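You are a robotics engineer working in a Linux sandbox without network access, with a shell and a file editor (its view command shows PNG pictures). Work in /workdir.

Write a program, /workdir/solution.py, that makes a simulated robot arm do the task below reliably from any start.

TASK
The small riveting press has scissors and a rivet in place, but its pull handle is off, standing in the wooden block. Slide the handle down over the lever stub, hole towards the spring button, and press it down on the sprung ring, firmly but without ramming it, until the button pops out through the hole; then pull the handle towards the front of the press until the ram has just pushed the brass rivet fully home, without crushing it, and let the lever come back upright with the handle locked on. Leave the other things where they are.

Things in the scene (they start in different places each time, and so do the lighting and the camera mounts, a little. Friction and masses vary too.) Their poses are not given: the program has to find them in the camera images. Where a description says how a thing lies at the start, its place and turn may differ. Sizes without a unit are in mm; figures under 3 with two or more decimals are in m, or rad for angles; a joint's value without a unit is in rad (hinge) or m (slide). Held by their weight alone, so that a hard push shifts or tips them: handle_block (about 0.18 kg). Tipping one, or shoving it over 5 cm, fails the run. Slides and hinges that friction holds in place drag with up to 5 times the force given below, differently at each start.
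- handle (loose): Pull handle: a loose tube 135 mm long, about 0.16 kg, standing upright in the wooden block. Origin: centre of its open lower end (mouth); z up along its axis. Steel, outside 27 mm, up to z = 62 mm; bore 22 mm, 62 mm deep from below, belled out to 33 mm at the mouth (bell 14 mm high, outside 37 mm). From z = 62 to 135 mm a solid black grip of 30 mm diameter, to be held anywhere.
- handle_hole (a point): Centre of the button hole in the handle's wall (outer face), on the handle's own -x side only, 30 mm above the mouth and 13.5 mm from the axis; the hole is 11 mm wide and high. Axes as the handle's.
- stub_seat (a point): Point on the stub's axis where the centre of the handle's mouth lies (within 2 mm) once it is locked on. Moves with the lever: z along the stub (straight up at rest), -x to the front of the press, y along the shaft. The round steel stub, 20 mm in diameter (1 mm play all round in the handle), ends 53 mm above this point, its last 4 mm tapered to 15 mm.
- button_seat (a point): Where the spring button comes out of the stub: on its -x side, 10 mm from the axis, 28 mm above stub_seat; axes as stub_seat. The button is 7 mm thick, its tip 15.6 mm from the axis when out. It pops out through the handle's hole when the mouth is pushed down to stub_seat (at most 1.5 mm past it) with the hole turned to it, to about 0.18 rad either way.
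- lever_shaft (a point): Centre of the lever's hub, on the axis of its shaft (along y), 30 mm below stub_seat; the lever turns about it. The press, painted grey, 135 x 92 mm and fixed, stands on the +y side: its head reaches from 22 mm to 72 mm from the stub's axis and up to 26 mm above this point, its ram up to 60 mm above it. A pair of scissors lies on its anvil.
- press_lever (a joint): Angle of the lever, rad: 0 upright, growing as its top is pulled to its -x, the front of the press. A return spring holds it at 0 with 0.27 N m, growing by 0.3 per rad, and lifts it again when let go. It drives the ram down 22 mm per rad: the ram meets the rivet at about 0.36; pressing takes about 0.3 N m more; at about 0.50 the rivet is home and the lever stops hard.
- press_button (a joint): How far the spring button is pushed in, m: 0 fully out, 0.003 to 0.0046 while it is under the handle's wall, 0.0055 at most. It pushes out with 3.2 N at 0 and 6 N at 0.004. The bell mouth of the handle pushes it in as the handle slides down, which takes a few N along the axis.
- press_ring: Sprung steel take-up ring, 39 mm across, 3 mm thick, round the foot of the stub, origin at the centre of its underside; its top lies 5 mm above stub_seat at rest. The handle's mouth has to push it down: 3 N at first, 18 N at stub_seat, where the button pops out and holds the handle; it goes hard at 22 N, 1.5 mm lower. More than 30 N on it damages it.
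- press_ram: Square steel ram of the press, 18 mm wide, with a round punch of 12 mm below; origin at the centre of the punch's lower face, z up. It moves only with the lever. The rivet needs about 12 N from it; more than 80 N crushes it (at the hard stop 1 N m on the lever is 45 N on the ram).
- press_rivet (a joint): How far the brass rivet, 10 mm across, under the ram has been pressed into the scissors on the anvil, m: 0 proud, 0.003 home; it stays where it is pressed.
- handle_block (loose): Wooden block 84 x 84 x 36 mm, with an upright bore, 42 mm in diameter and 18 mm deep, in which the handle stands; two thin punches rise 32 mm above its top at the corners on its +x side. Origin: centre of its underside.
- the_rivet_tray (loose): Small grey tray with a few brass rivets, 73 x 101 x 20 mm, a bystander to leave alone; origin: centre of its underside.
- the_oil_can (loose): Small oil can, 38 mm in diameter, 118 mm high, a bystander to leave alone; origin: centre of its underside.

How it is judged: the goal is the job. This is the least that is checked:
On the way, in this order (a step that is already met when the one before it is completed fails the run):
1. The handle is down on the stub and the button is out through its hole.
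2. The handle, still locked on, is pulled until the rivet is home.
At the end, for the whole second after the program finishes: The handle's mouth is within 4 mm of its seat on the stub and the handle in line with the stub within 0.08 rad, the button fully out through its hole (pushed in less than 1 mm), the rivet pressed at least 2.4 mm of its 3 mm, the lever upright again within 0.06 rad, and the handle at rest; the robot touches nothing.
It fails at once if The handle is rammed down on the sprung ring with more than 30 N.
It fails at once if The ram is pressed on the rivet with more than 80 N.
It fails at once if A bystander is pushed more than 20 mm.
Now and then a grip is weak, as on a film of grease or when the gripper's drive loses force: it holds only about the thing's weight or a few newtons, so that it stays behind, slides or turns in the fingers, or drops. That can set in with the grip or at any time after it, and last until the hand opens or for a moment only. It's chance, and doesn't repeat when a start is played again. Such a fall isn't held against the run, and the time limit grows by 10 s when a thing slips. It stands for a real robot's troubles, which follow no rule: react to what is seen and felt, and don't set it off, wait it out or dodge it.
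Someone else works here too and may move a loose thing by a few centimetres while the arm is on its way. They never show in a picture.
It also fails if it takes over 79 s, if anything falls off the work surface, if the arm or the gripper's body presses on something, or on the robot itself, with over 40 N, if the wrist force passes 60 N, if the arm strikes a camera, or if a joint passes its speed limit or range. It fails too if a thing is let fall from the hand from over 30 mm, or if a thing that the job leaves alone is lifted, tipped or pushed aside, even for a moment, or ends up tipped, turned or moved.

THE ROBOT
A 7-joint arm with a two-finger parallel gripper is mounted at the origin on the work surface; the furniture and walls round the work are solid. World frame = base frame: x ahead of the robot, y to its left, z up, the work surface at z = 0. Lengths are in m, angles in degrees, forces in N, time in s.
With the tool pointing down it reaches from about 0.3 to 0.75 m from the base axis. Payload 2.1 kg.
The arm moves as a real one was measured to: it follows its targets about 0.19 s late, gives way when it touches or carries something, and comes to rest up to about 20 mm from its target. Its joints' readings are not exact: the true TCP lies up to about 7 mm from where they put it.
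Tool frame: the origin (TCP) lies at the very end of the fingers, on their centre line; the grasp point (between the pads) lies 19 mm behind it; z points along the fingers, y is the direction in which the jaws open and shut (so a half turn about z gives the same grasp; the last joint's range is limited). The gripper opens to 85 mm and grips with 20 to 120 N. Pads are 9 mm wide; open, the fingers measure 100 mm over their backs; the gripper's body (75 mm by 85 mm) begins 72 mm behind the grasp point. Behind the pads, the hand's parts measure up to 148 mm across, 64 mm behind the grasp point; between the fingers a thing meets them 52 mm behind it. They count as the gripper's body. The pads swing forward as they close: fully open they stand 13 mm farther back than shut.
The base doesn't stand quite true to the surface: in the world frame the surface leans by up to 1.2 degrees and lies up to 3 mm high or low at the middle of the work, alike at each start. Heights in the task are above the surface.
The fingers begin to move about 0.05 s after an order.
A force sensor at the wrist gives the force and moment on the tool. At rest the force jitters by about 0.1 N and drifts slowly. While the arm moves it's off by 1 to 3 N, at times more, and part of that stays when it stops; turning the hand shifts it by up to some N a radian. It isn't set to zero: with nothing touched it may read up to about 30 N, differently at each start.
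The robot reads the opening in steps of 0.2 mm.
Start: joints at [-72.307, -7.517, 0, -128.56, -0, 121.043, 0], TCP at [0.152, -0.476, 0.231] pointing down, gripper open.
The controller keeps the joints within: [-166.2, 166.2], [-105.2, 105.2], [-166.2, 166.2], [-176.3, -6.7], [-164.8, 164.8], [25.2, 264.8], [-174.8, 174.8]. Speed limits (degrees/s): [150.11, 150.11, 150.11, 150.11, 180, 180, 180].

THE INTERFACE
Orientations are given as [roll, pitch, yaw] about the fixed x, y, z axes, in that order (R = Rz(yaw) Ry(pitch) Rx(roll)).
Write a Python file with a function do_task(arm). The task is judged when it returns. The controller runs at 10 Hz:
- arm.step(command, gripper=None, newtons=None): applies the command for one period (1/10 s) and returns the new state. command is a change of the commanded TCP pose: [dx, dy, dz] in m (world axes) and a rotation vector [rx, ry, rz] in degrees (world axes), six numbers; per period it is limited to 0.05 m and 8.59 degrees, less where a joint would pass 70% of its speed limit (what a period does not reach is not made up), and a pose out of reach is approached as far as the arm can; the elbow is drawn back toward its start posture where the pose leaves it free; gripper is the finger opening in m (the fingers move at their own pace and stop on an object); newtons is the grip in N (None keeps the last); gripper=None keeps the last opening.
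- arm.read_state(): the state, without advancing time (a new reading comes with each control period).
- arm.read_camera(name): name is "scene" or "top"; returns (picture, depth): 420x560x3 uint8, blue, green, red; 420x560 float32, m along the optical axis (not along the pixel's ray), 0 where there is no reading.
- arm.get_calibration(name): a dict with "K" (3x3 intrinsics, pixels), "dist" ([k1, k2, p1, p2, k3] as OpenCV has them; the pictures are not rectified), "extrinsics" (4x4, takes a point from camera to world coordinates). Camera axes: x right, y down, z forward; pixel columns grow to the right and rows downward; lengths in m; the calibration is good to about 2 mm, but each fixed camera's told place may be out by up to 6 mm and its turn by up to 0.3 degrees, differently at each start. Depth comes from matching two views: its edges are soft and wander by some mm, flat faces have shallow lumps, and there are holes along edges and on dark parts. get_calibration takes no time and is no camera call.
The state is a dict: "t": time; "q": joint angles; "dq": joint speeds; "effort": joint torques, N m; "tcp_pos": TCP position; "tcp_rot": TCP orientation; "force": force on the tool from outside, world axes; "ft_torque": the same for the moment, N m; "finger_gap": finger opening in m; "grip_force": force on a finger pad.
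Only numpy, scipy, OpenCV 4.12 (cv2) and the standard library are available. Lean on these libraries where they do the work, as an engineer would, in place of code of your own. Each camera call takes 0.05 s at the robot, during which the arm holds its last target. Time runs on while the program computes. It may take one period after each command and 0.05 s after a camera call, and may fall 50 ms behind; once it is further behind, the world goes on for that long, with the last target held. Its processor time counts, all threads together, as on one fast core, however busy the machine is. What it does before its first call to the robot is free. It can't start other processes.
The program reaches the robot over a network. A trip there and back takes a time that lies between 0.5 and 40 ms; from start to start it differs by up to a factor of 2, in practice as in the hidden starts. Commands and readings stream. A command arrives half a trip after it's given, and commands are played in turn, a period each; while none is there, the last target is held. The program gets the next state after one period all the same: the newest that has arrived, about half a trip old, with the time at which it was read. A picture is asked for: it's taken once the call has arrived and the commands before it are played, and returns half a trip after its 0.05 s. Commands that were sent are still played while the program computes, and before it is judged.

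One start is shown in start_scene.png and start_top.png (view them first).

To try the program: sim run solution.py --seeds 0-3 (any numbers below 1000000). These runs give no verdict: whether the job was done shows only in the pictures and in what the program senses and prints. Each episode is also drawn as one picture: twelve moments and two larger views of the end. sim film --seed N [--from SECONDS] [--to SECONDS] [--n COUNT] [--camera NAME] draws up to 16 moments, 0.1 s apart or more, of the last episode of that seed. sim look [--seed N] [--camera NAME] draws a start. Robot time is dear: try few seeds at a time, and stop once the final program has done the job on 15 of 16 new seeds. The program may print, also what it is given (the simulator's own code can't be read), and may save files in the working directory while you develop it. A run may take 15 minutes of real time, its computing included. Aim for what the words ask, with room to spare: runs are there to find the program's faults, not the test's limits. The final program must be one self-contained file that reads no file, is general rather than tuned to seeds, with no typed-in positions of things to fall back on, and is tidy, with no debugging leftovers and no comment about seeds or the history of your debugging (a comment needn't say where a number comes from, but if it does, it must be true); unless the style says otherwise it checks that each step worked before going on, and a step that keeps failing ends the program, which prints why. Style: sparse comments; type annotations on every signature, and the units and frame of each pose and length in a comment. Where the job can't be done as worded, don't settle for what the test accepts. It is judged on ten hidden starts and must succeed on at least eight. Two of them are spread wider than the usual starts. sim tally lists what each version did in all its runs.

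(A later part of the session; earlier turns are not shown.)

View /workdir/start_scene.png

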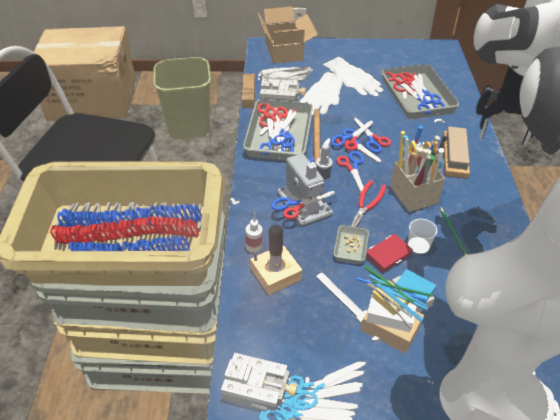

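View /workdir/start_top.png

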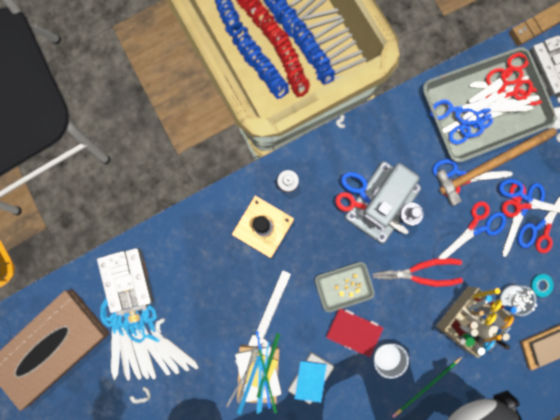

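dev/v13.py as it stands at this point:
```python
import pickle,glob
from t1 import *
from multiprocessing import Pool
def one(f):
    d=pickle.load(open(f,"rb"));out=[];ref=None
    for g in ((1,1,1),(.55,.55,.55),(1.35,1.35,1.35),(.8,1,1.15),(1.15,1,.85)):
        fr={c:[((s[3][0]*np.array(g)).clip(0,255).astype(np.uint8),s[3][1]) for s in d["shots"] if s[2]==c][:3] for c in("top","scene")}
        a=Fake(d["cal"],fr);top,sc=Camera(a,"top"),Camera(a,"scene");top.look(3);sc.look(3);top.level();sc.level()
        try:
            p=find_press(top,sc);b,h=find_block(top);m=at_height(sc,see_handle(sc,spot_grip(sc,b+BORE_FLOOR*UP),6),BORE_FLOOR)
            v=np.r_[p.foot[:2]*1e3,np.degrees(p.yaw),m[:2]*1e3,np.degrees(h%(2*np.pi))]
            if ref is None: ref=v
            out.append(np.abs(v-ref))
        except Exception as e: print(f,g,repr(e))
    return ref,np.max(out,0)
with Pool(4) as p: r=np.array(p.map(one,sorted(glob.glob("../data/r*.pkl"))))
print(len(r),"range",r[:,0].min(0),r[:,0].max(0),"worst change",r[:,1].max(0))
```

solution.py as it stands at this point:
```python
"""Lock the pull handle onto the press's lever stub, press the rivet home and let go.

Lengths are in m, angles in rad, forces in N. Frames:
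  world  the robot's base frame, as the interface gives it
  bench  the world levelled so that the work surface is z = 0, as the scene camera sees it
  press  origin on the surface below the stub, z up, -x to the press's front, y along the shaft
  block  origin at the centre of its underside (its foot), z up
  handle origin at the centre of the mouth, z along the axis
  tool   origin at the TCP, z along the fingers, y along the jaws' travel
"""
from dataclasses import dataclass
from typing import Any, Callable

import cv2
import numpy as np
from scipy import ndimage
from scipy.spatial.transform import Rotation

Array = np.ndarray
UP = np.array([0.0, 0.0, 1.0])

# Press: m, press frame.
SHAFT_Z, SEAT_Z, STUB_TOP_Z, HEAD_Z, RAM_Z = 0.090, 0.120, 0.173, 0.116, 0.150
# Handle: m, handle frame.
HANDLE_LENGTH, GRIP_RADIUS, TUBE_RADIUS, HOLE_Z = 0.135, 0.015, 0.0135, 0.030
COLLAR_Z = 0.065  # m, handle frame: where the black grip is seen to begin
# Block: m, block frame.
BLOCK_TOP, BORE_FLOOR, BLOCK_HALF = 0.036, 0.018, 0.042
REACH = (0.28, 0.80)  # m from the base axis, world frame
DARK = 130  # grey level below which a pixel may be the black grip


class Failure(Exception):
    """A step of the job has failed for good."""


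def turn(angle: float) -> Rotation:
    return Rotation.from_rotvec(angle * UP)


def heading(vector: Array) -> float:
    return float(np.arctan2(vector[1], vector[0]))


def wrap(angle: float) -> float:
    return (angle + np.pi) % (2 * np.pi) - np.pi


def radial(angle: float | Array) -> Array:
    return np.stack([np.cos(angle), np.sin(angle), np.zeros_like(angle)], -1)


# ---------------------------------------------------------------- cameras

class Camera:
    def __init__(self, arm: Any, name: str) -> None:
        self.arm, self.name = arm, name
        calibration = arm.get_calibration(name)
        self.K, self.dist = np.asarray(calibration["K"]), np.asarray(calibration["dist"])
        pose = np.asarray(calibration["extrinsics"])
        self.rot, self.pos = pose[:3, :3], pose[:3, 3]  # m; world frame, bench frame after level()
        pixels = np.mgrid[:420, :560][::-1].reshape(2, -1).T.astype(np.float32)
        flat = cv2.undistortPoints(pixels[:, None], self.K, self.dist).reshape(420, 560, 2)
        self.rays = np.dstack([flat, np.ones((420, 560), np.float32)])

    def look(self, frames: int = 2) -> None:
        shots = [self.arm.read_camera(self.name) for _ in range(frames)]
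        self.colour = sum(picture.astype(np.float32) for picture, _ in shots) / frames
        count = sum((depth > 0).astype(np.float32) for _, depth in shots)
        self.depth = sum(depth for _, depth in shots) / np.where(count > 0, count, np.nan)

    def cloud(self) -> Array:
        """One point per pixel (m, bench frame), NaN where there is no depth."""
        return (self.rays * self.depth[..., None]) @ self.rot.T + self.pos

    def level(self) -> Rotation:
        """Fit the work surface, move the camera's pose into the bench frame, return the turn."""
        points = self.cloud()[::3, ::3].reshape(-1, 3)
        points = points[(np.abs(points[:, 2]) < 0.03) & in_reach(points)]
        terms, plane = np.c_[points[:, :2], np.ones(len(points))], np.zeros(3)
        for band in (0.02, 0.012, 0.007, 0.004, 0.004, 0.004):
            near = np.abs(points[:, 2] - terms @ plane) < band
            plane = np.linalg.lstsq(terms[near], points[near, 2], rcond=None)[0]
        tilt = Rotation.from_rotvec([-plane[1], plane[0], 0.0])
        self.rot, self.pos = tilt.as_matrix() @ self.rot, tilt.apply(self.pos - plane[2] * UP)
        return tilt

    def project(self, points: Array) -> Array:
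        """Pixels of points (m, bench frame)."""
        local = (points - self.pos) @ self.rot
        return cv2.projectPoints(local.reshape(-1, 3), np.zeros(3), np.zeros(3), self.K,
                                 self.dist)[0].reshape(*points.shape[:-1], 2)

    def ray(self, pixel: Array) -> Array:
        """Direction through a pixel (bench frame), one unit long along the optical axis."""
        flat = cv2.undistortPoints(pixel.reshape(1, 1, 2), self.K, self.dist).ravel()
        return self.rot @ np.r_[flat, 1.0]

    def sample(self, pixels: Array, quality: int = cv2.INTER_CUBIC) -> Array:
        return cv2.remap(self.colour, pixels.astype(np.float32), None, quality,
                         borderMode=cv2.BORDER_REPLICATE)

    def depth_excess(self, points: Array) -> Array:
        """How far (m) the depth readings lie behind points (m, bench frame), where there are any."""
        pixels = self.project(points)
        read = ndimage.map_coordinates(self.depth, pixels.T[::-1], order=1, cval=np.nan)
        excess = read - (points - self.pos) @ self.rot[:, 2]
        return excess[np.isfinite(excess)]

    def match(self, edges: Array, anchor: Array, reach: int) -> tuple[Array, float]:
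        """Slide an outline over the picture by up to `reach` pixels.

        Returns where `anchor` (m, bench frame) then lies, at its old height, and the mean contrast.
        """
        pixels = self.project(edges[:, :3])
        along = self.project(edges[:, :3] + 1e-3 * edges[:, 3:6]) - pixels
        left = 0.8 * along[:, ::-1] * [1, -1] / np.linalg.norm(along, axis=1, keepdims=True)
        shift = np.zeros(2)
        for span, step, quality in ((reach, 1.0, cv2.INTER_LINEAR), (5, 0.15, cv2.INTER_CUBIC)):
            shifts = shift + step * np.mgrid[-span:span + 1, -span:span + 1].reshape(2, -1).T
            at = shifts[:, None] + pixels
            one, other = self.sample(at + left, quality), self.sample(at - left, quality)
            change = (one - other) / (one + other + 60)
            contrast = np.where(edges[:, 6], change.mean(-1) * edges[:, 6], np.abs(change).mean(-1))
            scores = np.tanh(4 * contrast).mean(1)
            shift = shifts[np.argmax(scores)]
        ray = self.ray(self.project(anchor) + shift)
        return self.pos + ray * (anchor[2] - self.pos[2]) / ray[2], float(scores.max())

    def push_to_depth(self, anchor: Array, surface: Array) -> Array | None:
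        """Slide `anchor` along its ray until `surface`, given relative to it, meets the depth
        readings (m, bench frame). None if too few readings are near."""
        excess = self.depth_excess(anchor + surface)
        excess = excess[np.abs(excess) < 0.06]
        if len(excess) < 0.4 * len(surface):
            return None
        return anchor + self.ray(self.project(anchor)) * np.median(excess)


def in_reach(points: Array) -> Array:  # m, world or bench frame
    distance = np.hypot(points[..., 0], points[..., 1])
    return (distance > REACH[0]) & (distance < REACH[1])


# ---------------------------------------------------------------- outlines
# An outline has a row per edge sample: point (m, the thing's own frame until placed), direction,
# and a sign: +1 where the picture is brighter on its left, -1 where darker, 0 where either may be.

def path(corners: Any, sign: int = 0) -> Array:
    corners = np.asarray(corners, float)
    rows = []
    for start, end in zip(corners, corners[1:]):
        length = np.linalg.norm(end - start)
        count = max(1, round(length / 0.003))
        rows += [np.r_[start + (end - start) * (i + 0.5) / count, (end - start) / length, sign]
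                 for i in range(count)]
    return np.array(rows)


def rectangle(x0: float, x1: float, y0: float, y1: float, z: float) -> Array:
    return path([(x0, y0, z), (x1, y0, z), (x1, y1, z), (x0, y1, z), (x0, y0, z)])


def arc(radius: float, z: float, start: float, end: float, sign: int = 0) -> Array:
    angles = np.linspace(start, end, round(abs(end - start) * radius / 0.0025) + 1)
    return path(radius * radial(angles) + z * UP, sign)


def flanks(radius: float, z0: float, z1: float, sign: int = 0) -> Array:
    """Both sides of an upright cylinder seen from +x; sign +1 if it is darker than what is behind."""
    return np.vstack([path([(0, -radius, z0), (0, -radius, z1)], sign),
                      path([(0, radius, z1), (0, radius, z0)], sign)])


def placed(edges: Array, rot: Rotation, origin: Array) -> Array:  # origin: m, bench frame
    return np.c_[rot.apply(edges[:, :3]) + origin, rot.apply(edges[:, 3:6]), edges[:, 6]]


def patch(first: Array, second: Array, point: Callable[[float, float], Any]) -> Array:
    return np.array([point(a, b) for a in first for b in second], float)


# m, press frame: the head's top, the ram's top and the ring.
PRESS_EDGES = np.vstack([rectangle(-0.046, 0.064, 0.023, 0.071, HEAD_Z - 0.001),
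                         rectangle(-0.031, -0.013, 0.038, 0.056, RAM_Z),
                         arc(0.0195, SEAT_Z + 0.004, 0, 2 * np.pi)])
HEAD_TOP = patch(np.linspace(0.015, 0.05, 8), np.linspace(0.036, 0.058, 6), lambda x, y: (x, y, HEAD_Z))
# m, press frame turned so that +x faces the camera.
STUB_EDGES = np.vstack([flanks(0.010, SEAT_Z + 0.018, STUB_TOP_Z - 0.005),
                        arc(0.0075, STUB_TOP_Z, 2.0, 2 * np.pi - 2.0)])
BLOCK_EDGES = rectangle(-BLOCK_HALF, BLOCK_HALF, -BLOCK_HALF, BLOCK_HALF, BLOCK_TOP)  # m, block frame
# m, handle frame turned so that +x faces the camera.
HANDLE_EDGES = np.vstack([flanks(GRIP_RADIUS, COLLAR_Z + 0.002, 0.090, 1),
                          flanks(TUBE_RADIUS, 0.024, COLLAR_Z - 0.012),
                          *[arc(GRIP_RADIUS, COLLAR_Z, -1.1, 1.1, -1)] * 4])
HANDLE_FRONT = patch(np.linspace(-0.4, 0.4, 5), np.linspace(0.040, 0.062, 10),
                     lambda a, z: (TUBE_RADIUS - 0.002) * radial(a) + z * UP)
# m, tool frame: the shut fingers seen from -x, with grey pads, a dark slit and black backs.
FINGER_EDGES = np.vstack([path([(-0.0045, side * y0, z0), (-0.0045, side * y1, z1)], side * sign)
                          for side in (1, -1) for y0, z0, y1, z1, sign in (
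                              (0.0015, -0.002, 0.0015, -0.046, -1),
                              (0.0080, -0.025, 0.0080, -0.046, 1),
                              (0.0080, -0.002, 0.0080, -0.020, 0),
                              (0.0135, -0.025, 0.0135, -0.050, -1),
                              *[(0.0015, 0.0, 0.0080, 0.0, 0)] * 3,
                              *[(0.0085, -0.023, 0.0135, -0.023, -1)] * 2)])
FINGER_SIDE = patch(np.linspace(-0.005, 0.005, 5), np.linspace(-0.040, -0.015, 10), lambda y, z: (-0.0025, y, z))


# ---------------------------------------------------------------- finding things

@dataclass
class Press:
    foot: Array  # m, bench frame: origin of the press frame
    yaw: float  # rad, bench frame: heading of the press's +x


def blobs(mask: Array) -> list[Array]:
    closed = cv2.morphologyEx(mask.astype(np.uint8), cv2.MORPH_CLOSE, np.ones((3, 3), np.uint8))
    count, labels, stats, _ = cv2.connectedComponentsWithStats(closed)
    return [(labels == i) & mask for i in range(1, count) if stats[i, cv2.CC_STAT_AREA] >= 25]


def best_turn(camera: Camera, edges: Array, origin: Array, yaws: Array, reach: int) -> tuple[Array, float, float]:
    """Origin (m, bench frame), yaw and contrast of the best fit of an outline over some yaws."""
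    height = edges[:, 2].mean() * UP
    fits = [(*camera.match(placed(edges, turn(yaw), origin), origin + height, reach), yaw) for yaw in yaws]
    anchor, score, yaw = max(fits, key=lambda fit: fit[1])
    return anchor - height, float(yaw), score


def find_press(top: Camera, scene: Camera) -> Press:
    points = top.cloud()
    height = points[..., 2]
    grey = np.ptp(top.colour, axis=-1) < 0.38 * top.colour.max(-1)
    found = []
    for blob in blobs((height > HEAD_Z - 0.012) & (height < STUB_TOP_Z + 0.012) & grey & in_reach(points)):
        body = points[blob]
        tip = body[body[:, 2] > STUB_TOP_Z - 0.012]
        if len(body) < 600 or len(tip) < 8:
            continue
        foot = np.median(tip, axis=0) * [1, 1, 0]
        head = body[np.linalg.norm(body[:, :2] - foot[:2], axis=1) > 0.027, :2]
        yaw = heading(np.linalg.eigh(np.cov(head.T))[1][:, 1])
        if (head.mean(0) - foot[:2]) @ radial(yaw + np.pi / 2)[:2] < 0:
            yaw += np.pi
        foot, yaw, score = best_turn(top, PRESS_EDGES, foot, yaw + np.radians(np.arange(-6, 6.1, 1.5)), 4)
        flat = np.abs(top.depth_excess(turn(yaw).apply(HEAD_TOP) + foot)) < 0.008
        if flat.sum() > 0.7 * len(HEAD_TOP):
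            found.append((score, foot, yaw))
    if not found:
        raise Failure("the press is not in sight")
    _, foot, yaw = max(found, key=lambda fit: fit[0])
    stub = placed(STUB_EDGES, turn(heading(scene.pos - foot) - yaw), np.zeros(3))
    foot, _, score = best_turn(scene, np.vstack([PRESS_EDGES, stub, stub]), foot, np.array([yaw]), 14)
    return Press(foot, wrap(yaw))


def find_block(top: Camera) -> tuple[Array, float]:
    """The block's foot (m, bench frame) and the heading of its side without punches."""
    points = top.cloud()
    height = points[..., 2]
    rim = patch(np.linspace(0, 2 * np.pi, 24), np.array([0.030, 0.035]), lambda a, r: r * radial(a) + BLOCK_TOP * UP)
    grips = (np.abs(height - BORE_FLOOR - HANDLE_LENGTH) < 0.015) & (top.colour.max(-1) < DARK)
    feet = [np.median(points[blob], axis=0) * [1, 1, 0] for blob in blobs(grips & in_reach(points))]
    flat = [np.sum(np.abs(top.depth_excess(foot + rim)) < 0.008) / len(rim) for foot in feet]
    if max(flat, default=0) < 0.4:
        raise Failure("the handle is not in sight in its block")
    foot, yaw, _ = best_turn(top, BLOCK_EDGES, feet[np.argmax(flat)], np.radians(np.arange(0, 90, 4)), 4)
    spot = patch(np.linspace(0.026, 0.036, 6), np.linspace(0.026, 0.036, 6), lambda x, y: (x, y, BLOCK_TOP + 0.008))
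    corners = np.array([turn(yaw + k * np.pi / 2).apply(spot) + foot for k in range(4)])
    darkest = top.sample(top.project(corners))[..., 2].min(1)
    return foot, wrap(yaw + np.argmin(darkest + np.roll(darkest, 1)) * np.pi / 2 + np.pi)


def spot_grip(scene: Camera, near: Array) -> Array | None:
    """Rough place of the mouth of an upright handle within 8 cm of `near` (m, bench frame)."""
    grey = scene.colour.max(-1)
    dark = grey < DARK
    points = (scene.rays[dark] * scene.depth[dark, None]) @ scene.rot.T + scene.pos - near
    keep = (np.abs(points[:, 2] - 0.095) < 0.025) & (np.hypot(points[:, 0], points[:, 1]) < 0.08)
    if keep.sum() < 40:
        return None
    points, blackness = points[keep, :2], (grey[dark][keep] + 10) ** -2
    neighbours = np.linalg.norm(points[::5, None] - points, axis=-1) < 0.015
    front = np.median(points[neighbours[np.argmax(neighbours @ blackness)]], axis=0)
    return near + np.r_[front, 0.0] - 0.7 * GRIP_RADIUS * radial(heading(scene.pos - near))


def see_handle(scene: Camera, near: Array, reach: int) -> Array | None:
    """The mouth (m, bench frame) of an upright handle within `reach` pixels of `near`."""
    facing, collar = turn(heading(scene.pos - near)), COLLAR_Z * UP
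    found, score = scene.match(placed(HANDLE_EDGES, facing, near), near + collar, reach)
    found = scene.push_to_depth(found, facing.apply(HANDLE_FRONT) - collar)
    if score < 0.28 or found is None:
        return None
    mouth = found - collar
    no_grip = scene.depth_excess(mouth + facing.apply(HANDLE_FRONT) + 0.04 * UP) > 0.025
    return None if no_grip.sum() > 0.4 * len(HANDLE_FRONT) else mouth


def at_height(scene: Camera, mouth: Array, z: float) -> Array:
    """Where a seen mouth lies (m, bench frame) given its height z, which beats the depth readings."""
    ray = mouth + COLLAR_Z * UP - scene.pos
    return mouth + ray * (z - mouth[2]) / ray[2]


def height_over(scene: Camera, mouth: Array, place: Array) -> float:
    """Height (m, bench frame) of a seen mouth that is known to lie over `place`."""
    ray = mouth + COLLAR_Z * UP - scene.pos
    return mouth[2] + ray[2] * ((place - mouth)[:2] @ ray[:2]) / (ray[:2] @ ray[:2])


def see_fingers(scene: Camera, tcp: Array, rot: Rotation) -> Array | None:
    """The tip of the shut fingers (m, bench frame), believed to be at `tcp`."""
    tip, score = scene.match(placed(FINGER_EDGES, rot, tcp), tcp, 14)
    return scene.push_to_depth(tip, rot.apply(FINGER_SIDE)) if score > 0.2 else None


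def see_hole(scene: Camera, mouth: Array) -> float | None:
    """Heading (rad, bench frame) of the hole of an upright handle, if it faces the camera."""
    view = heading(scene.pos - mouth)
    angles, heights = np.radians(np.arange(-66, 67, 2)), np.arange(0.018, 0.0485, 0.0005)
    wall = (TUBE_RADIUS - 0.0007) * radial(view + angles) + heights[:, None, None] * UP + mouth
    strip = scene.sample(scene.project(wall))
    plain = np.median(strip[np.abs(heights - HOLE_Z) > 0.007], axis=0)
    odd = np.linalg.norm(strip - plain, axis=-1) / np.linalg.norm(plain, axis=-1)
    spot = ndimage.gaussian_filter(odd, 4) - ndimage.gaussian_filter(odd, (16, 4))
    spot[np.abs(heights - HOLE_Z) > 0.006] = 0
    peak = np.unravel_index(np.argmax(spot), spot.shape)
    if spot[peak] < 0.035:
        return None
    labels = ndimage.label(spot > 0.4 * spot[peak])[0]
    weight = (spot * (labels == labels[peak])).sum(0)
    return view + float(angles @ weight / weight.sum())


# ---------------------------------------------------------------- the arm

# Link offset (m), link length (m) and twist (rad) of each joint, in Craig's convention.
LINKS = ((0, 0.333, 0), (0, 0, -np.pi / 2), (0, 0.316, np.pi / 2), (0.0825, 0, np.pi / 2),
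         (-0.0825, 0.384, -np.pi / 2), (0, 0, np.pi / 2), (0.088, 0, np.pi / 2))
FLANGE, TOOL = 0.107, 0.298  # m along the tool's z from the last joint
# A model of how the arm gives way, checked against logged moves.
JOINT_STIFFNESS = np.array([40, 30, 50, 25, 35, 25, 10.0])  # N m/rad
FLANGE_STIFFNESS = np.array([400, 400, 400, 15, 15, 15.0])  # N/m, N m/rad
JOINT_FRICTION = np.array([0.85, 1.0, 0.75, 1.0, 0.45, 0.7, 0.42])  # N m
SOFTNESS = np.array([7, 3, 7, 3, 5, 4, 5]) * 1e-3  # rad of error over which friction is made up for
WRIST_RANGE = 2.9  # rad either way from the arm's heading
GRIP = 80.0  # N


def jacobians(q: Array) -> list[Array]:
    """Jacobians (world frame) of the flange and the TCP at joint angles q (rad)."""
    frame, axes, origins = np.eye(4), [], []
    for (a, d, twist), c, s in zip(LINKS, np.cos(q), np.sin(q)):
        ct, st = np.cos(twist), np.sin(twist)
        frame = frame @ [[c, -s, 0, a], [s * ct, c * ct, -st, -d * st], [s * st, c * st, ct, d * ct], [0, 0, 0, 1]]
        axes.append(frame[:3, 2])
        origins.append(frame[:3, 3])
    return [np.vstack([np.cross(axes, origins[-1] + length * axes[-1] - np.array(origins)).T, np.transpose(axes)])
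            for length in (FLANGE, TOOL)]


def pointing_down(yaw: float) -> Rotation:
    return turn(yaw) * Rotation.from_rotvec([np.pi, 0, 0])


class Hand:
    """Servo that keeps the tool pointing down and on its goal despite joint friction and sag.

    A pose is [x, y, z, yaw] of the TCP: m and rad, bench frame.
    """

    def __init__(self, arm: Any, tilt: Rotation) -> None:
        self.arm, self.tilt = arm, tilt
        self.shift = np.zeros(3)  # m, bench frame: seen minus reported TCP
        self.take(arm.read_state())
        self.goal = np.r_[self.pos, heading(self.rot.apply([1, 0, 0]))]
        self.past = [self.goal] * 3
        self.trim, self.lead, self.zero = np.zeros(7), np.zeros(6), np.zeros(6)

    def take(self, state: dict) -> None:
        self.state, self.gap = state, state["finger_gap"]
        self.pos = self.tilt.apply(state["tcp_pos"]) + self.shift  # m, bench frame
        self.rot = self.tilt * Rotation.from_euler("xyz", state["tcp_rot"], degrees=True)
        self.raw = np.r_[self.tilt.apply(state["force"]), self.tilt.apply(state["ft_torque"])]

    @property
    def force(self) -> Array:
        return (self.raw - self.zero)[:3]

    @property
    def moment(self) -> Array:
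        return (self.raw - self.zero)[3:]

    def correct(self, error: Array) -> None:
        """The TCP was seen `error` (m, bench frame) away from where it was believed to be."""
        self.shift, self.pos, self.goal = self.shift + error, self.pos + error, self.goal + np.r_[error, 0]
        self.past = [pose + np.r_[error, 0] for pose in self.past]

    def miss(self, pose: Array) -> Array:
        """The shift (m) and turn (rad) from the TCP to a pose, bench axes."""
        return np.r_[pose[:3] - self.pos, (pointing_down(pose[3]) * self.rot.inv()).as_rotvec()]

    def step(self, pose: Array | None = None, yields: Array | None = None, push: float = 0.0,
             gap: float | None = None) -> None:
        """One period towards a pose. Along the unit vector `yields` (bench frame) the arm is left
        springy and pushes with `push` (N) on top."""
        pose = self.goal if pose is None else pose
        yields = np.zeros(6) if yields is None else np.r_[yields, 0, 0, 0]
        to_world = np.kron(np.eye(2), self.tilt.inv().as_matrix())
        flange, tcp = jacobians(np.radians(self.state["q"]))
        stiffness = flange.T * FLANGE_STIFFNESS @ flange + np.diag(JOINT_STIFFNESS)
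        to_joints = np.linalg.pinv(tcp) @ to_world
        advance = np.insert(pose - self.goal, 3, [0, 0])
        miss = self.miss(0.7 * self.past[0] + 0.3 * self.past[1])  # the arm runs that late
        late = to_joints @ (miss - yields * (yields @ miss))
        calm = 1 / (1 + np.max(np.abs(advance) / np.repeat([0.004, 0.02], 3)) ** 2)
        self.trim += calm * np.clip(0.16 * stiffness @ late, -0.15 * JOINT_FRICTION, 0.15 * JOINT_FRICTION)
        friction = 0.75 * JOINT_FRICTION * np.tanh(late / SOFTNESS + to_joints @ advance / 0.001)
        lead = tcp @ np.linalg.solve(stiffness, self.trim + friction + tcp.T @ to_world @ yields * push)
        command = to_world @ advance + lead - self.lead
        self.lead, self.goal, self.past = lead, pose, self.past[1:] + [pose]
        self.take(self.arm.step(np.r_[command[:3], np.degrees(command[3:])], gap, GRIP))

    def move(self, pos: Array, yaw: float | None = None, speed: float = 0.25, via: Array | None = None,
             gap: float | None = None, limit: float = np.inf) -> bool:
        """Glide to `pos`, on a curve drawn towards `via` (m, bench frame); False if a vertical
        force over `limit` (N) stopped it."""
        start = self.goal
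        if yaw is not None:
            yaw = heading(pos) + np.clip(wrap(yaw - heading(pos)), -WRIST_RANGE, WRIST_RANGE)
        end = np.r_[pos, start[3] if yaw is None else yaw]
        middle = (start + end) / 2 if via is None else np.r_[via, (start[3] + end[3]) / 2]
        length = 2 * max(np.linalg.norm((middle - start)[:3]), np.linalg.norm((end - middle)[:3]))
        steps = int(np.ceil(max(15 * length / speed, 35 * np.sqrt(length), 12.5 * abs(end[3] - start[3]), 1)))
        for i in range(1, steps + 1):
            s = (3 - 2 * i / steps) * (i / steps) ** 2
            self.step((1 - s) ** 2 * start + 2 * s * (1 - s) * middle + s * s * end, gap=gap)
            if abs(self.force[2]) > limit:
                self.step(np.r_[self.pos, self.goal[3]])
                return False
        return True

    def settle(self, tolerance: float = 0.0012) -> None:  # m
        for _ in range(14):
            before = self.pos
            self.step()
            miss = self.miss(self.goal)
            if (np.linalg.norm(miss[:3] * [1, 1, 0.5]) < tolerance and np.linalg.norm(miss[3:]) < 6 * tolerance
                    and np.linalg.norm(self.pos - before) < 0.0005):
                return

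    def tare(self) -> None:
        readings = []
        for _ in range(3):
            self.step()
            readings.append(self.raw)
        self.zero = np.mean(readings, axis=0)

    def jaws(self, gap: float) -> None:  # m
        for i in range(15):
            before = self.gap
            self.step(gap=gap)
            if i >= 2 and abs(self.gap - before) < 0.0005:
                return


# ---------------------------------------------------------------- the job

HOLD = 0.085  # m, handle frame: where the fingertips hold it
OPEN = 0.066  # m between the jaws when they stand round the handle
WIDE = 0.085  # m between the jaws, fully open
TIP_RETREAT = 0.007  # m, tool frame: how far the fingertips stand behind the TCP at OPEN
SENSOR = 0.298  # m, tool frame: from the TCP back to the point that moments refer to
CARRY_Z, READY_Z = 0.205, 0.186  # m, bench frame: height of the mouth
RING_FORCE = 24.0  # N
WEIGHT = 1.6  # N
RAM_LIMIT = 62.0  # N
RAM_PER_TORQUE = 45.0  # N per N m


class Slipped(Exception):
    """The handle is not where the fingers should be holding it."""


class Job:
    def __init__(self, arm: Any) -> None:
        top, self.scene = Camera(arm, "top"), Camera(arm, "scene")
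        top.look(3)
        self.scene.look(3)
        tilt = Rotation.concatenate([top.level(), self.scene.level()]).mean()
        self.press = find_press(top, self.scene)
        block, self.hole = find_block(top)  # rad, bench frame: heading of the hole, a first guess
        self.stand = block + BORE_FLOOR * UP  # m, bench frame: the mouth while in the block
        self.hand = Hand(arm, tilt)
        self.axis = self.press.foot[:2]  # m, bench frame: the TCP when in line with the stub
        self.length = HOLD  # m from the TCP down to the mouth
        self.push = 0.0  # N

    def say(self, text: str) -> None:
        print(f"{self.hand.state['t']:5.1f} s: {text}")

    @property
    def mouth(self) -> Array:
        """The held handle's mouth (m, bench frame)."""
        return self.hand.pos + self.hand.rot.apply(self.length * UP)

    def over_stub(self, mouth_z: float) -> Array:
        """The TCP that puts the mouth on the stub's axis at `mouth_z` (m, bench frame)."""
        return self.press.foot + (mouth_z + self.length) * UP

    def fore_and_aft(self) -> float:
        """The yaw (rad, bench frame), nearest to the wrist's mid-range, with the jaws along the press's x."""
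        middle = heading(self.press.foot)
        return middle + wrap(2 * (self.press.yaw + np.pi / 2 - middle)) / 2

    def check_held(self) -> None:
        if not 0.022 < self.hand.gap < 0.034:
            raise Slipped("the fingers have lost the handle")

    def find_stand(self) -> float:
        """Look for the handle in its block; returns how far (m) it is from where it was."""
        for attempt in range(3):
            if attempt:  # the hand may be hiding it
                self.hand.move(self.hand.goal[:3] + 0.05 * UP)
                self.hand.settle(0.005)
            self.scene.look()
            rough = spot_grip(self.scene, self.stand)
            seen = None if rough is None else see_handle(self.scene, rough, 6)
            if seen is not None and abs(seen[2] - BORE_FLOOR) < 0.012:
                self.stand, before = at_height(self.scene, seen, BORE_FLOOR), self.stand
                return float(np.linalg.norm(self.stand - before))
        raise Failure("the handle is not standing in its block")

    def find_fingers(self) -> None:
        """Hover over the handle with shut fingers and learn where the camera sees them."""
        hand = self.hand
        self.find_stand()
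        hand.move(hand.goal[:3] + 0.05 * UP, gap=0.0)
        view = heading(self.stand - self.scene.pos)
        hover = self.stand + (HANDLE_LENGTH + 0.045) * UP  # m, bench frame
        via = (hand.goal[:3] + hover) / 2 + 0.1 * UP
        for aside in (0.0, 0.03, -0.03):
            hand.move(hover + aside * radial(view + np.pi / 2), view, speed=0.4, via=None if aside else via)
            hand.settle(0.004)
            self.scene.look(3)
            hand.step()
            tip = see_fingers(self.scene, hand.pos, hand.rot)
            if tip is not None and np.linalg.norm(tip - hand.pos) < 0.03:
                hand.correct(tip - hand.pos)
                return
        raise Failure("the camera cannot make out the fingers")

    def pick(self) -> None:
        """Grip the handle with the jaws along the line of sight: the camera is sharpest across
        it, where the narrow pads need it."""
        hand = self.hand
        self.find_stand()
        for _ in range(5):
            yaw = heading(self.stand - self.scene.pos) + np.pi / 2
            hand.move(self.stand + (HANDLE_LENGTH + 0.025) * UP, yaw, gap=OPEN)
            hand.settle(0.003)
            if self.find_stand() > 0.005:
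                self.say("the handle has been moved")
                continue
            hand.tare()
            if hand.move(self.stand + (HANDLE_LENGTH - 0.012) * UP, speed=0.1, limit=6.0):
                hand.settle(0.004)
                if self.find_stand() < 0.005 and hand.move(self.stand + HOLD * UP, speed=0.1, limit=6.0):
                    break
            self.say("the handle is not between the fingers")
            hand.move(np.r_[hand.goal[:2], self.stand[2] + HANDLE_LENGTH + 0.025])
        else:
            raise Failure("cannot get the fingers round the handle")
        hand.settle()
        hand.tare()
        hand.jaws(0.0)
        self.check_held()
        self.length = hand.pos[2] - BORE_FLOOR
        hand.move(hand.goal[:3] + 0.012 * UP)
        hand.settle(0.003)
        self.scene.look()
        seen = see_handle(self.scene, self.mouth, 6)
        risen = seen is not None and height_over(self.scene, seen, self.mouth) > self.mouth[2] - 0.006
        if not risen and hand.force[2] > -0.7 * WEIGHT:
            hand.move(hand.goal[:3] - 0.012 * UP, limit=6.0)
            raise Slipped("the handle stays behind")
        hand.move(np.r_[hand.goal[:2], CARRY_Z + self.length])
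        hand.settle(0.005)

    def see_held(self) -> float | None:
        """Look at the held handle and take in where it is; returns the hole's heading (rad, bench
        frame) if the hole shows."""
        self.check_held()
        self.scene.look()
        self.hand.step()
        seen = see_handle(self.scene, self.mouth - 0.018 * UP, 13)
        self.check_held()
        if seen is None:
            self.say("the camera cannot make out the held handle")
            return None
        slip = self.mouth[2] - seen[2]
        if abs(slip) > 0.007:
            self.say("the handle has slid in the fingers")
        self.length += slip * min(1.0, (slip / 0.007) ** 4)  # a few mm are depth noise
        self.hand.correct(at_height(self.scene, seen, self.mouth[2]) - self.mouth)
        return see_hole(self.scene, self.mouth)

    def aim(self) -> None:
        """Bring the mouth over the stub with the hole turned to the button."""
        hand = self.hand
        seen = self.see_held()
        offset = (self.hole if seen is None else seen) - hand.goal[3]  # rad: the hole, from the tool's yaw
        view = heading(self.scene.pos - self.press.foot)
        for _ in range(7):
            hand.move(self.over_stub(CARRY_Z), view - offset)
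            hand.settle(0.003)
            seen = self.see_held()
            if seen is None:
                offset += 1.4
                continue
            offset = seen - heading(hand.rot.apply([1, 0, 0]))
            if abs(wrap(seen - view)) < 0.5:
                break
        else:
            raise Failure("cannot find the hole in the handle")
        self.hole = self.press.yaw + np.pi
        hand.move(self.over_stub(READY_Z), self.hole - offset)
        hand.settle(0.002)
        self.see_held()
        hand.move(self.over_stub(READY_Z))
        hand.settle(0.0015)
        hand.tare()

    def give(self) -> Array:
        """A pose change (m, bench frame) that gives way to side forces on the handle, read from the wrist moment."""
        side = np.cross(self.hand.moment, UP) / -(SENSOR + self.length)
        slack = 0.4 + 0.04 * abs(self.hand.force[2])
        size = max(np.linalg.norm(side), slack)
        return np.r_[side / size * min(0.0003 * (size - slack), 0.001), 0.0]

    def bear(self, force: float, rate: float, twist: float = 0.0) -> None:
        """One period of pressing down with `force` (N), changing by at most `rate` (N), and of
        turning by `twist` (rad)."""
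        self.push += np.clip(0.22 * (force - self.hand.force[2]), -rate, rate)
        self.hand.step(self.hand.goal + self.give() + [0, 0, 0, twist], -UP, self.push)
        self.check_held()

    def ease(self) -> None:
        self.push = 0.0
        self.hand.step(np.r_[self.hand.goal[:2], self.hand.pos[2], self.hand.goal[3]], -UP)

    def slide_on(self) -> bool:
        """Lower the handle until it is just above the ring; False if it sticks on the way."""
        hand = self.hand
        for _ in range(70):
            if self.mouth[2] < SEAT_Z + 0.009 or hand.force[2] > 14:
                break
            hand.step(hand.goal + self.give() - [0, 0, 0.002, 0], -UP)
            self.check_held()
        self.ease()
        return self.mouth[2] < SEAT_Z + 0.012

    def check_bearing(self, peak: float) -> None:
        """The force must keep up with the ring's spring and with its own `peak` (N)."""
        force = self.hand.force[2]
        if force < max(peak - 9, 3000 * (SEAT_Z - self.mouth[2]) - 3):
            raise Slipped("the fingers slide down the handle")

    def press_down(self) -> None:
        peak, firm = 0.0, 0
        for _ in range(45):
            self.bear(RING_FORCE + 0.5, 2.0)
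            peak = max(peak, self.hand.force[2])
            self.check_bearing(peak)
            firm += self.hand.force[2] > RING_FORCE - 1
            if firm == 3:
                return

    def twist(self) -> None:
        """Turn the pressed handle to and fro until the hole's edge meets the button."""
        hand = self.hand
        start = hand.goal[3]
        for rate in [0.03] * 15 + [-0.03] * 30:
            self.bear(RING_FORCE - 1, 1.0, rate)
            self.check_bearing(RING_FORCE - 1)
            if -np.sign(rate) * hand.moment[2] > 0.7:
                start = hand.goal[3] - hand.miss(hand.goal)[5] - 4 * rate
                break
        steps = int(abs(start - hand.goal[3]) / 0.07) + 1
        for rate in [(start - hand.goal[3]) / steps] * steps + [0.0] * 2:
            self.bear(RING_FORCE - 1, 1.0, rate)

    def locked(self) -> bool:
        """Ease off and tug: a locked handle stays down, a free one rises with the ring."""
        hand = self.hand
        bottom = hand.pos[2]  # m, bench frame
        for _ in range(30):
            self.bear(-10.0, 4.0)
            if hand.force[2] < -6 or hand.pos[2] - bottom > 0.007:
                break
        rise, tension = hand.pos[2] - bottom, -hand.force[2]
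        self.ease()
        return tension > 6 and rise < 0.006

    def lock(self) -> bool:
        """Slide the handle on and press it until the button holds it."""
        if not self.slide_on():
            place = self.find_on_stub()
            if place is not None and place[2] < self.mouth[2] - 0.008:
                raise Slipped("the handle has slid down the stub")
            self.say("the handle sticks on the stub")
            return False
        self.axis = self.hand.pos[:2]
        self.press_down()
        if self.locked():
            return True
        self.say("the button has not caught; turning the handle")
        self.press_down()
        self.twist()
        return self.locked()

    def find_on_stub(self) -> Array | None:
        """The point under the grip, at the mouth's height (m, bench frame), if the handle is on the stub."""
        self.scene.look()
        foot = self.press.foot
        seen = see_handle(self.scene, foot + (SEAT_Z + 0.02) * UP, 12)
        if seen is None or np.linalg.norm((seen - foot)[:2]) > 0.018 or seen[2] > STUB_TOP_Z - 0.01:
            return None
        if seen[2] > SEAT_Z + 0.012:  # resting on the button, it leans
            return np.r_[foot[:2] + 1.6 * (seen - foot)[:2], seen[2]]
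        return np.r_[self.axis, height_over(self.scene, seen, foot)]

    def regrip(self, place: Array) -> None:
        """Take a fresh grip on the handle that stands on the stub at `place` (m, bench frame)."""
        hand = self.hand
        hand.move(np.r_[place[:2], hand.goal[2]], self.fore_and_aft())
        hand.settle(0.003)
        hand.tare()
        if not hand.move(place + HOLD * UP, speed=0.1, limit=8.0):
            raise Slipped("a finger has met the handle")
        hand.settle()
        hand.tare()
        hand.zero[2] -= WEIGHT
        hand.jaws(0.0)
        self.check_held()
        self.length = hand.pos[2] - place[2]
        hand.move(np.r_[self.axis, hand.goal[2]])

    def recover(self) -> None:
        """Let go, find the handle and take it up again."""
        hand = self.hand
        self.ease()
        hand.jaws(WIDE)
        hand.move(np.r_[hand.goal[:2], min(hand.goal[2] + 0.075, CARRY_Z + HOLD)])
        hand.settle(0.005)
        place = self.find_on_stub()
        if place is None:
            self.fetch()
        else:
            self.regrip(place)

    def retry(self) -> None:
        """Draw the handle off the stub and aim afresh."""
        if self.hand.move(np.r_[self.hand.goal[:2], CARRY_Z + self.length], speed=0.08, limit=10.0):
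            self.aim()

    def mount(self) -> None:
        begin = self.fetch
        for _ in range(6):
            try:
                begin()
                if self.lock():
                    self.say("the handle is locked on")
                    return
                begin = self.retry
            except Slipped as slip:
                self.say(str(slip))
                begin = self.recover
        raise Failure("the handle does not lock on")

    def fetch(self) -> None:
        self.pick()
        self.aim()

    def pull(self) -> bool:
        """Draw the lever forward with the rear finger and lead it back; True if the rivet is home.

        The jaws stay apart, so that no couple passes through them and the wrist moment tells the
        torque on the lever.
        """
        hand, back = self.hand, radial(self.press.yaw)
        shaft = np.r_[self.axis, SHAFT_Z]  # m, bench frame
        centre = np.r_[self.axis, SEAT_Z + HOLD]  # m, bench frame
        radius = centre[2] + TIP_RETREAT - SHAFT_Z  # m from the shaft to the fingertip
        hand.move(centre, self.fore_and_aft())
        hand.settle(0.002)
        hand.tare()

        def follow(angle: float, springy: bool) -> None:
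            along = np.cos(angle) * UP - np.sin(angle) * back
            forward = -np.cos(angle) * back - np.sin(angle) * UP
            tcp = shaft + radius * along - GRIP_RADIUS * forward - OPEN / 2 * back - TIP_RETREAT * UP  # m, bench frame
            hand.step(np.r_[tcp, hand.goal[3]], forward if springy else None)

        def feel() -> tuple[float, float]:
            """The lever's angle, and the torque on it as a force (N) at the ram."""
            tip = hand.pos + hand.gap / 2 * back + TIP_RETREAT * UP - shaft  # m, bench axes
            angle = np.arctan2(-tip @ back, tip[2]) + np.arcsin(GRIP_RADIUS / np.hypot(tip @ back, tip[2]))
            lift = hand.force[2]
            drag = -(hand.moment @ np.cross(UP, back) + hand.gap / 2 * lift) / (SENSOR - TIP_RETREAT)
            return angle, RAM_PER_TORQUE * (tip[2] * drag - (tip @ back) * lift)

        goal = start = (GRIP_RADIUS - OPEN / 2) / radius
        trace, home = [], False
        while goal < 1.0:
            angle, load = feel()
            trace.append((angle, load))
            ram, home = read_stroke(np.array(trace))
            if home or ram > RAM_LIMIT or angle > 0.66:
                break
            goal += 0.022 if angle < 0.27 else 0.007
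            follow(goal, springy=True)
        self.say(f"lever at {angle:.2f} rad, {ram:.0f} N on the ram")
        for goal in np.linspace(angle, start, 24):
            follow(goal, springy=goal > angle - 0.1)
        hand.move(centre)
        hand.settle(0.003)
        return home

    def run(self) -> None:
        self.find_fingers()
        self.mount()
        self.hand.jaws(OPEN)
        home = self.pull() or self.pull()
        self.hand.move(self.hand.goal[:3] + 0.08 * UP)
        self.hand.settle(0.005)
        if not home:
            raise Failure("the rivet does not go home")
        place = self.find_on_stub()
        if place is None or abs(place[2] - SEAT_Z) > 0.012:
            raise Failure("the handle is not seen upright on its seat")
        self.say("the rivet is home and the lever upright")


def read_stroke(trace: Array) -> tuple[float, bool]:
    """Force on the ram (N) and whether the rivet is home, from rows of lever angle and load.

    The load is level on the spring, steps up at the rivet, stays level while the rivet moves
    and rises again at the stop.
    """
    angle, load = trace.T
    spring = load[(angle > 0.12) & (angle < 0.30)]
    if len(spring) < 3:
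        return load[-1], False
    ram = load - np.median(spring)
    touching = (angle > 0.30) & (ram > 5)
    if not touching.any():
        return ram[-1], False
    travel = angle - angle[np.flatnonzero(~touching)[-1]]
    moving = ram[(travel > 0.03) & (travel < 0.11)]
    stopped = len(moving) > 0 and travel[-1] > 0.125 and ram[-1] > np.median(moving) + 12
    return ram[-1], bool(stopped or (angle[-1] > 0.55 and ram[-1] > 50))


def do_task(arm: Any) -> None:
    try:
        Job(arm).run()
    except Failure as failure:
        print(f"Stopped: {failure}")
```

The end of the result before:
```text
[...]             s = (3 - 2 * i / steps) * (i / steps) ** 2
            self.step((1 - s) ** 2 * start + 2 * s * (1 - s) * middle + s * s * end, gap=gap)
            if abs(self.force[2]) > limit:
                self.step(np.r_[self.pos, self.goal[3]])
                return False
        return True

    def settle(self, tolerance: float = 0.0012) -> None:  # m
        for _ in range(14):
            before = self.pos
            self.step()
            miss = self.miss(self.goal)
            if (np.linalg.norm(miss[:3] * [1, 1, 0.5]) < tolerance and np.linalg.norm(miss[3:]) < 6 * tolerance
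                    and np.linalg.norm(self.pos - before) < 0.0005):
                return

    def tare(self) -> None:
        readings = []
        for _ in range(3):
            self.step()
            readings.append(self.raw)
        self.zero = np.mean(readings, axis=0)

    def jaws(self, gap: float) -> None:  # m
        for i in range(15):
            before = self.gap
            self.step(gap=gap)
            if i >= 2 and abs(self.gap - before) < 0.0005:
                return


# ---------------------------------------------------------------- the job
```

```bash
cd /workdir/dev; sed -i 's/foot, _, score = best_turn(scene/foot, _, _ = best_turn(scene/; s/REACH = (0.28, 0.80)/REACH = (0.28, 0.86)/; s/^def path(corners: Any, sign: int = 0) -> Array:/&/' p1.py; OMP_NUM_THREADS=1 python3 v13.py; cat p1.py p2.py p3.py | grep -v "#DBG" > ../solution.py; cd ..; sim run solution.py --seeds 100-115 | grep -v "printed\|drawn"
```

```text
30 range [ 448.  -329.9  -49.3  429.2 -146.5  150. ] [ 628.7 -201.6  -23.6  547.3   81.   208. ] worst change [2.1 2.7 3.  0.5 0.5 0. ]
seed 100: ran (45.83 s, 0.18 s of it while the program computed)
  peaks (forces smoothed over 0.04 s; joint_speed as a share of its limit): {'wrist_N': 22.79, 'joint_speed': 0.37}
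     30.0 s: the handle is locked on
     40.1 s: lever at 0.53 rad, 24 N on the ram
     44.4 s: the rivet is home and the lever upright
seed 101: ran (44.59 s, 0.18 s of it while the program computed)
  peaks (forces smoothed over 0.04 s; joint_speed as a share of its limit): {'wrist_N': 22.83, 'joint_speed': 0.38}
     29.1 s: the handle is locked on
     38.8 s: lever at 0.52 rad, 25 N on the ram
     43.1 s: the rivet is home and the lever upright
seed 102: ran (43.59 s, 0.17 s of it while the program computed)
  peaks (forces smoothed over 0.04 s; joint_speed as a share of its limit): {'wrist_N': 22.69, 'joint_speed': 0.38}
     28.3 s: the handle is locked on
     37.8 s: lever at 0.54 rad, 24 N on the ram
     42.1 s: the rivet is home and the lever upright
seed 103: ran (47.29 s, 0.2 s of it while the program computed)
  peaks (forces smoothed over 0.04 s; joint_speed as a share of its limit): {'wrist_N': 23.54, 'joint_speed': 0.38}
     29.1 s: the handle is locked on
     41.5 s: lever at 0.55 rad, 25 N on the ram
     45.8 s: the rivet is home and the lever upright
seed 104: ran (43.88 s, 0.14 s of it while the program computed)
  peaks (forces smoothed over 0.04 s; joint_speed as a share of its limit): {'wrist_N': 21.18, 'joint_speed': 0.38}
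     27.8 s: the handle is locked on
     38.1 s: lever at 0.53 rad, 27 N on the ram
     42.4 s: the rivet is home and the lever upright
seed 105: ran (44.52 s, 0.16 s of it while the program computed)
  peaks (forces smoothed over 0.04 s; joint_speed as a share of its limit): {'wrist_N': 22.6, 'joint_speed': 0.38}
     28.2 s: the handle is locked on
     38.7 s: lever at 0.52 rad, 24 N on the ram
     43.0 s: the rivet is home and the lever upright
seed 106: ran (43.63 s, 0.21 s of it while the program computed)
  peaks (forces smoothed over 0.04 s; joint_speed as a share of its limit): {'wrist_N': 22.73, 'joint_speed': 0.38}
     28.2 s: the handle is locked on
     37.9 s: lever at 0.55 rad, 23 N on the ram
     42.1 s: the rivet is home and the lever upright
seed 107: ran (46.21 s, 0.23 s of it while the program computed)
  peaks (forces smoothed over 0.04 s; joint_speed as a share of its limit): {'wrist_N': 23.2, 'joint_speed': 0.38}
     28.4 s: the handle is locked on
     40.5 s: lever at 0.54 rad, 24 N on the ram
     44.8 s: the rivet is home and the lever upright
seed 108: ran (46.03 s, 0.2 s of it while the program computed)
  peaks (forces smoothed over 0.04 s; joint_speed as a share of its limit): {'wrist_N': 22.44, 'joint_speed': 0.37}
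     29.7 s: the handle is locked on
     40.3 s: lever at 0.53 rad, 24 N on the ram
     44.6 s: the rivet is home and the lever upright
seed 109: ran (42.46 s, 0.16 s of it while the program computed)
  peaks (forces smoothed over 0.04 s; joint_speed as a share of its limit): {'wrist_N': 21.53, 'joint_speed': 0.38}
     26.9 s: the handle is locked on
     36.7 s: lever at 0.54 rad, 23 N on the ram
     41.0 s: the rivet is home and the lever upright
seed 110: ran (44.16 s, 0.15 s of it while the program computed)
  peaks (forces smoothed over 0.04 s; joint_speed as a share of its limit): {'wrist_N': 22.96, 'joint_speed': 0.38}
     28.8 s: the handle is locked on
     38.4 s: lever at 0.54 rad, 28 N on the ram
     42.7 s: the rivet is home and the lever upright
seed 111: ran (43.54 s, 0.15 s of it while the program computed)
  peaks (forces smoothed over 0.04 s; joint_speed as a share of its limit): {'wrist_N': 22.73, 'joint_speed': 0.38}
     27.7 s: the handle is locked on
     37.8 s: lever at 0.55 rad, 23 N on the ram
     42.1 s: the rivet is home and the lever upright
seed 112: ran (44.35 s, 0.17 s of it while the program computed)
  peaks (forces smoothed over 0.04 s; joint_speed as a share of its limit): {'wrist_N': 23.08, 'joint_speed': 0.37}
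     28.6 s: the handle is locked on
     38.6 s: lever at 0.54 rad, 25 N on the ram
     42.9 s: the rivet is home and the lever upright
seed 113: ran (45.14 s, 0.22 s of it while the program computed)
  peaks (forces smoothed over 0.04 s; joint_speed as a share of its limit): {'wrist_N': 22.93, 'joint_speed': 0.37}
     28.8 s: the handle is locked on
     39.4 s: lever at 0.51 rad, 24 N on the ram
     43.6 s: the rivet is home and the lever upright
seed 114: ran (48.16 s, 0.15 s of it while the program computed)
  peaks (forces smoothed over 0.04 s; joint_speed as a share of its limit): {'wrist_N': 22.07, 'joint_speed': 0.38}
     30.5 s: the handle is locked on
     42.4 s: lever at 0.53 rad, 24 N on the ram
     46.7 s: the rivet is home and the lever upright
seed 115: ran (46.2 s, 0.11 s of it while the program computed)
  peaks (forces smoothed over 0.04 s; joint_speed as a share of its limit): {'wrist_N': 22.03, 'joint_speed': 0.37}
     28.9 s: the handle is locked on
     40.5 s: lever at 0.52 rad, 25 N on the ram
     44.8 s: the rivet is home and the lever upright
16 run
```

```bash
cd /workdir; sim tally; grep -n "DBG\|arm.mark\|arm.note\|seed" solution.py; python3 - <<'E'
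import cv2,glob,numpy as np
ims=[cv2.imread(sorted(glob.glob(f"pics/film_*_{s}.png"))[-1])[675:,600:][40:260,230:400] for s in range(100,116)]
ims=[cv2.resize(i,None,fx=1.4,fy=1.4,interpolation=cv2.INTER_CUBIC) for i in ims]
cv2.imwrite("pics/z1.png",np.vstack([np.hstack(ims[:8]),np.hstack(ims[8:])]))
E
sim film --seed 114 --from 30 --to 47 --n 12
```

View /workdir/pics/z1.png

```text
versions 1-5: 20 runs
version 6, dev/proto.py: 12 runs, on seeds 4,7,9,12-20; peak wrist force 23 N, highest fall 0 mm, largest shift of a thing to be left alone 1 mm
version 7, dev/f1.py: 1 runs, on seeds 21; peak wrist force 22 N, highest fall 0 mm, largest shift of a thing to be left alone 2 mm
version 8, dev/f2.py: 1 runs, on seeds 22; peak wrist force 23 N, highest fall 0 mm, largest shift of a thing to be left alone 0 mm
version 9, dev/f3.py: 1 runs, on seeds 23; peak wrist force 6 N, highest fall 0 mm, largest shift of a thing to be left alone 0 mm
version 10, dev/f4.py: 1 runs, on seeds 24; peak wrist force 23 N, highest fall 0 mm, largest shift of a thing to be left alone 0 mm
version 11, dev/f1.py: 1 runs, on seeds 23; peak wrist force 12 N, highest fall 0 mm, largest shift of a thing to be left alone 0 mm
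version 12, dev/f2.py: 1 runs, on seeds 25; peak wrist force 2 N, highest fall 134 mm, largest shift of a thing to be left alone 6 mm
version 13, dev/f3.py: 1 runs, on seeds 26; peak wrist force 22 N, highest fall 0 mm, largest shift of a thing to be left alone 0 mm
version 14, dev/f4.py: 1 runs, on seeds 27; peak wrist force 22 N, highest fall 0 mm, largest shift of a thing to be left alone 0 mm
version 15, dev/f1.py: 2 runs, on seeds 23,28; peak wrist force 23 N, highest fall 1 mm, largest shift of a thing to be left alone 0 mm
version 16, dev/f2.py: 1 runs, on seeds 29; peak wrist force 24 N, highest fall 0 mm, largest shift of a thing to be left alone 0 mm
version 17, solution.py as it stands: 16 runs, on seeds 100-115; peak wrist force 24 N, highest fall 0 mm, largest shift of a thing to be left alone 1 mm
picture: /workdir/pics/part_2_114.png
```

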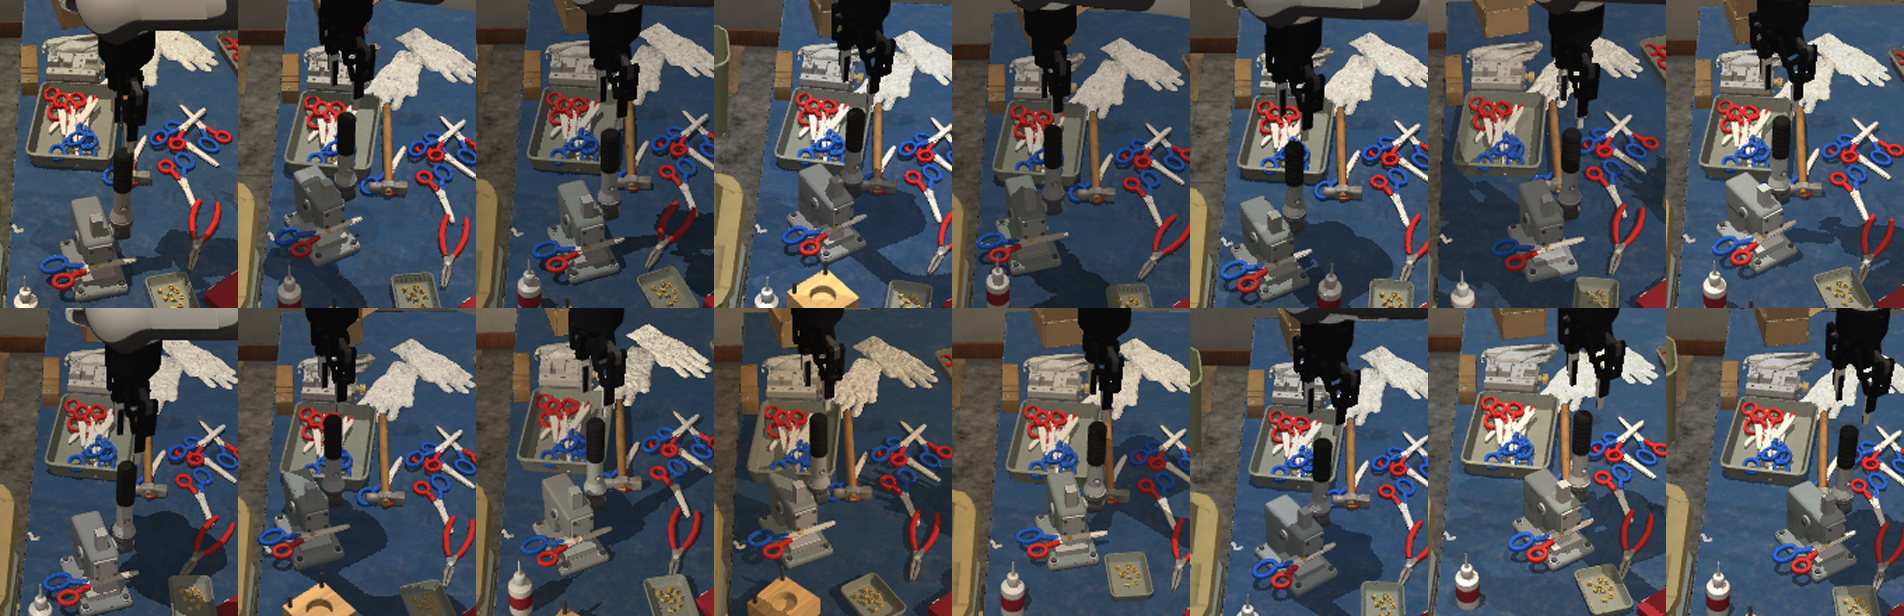

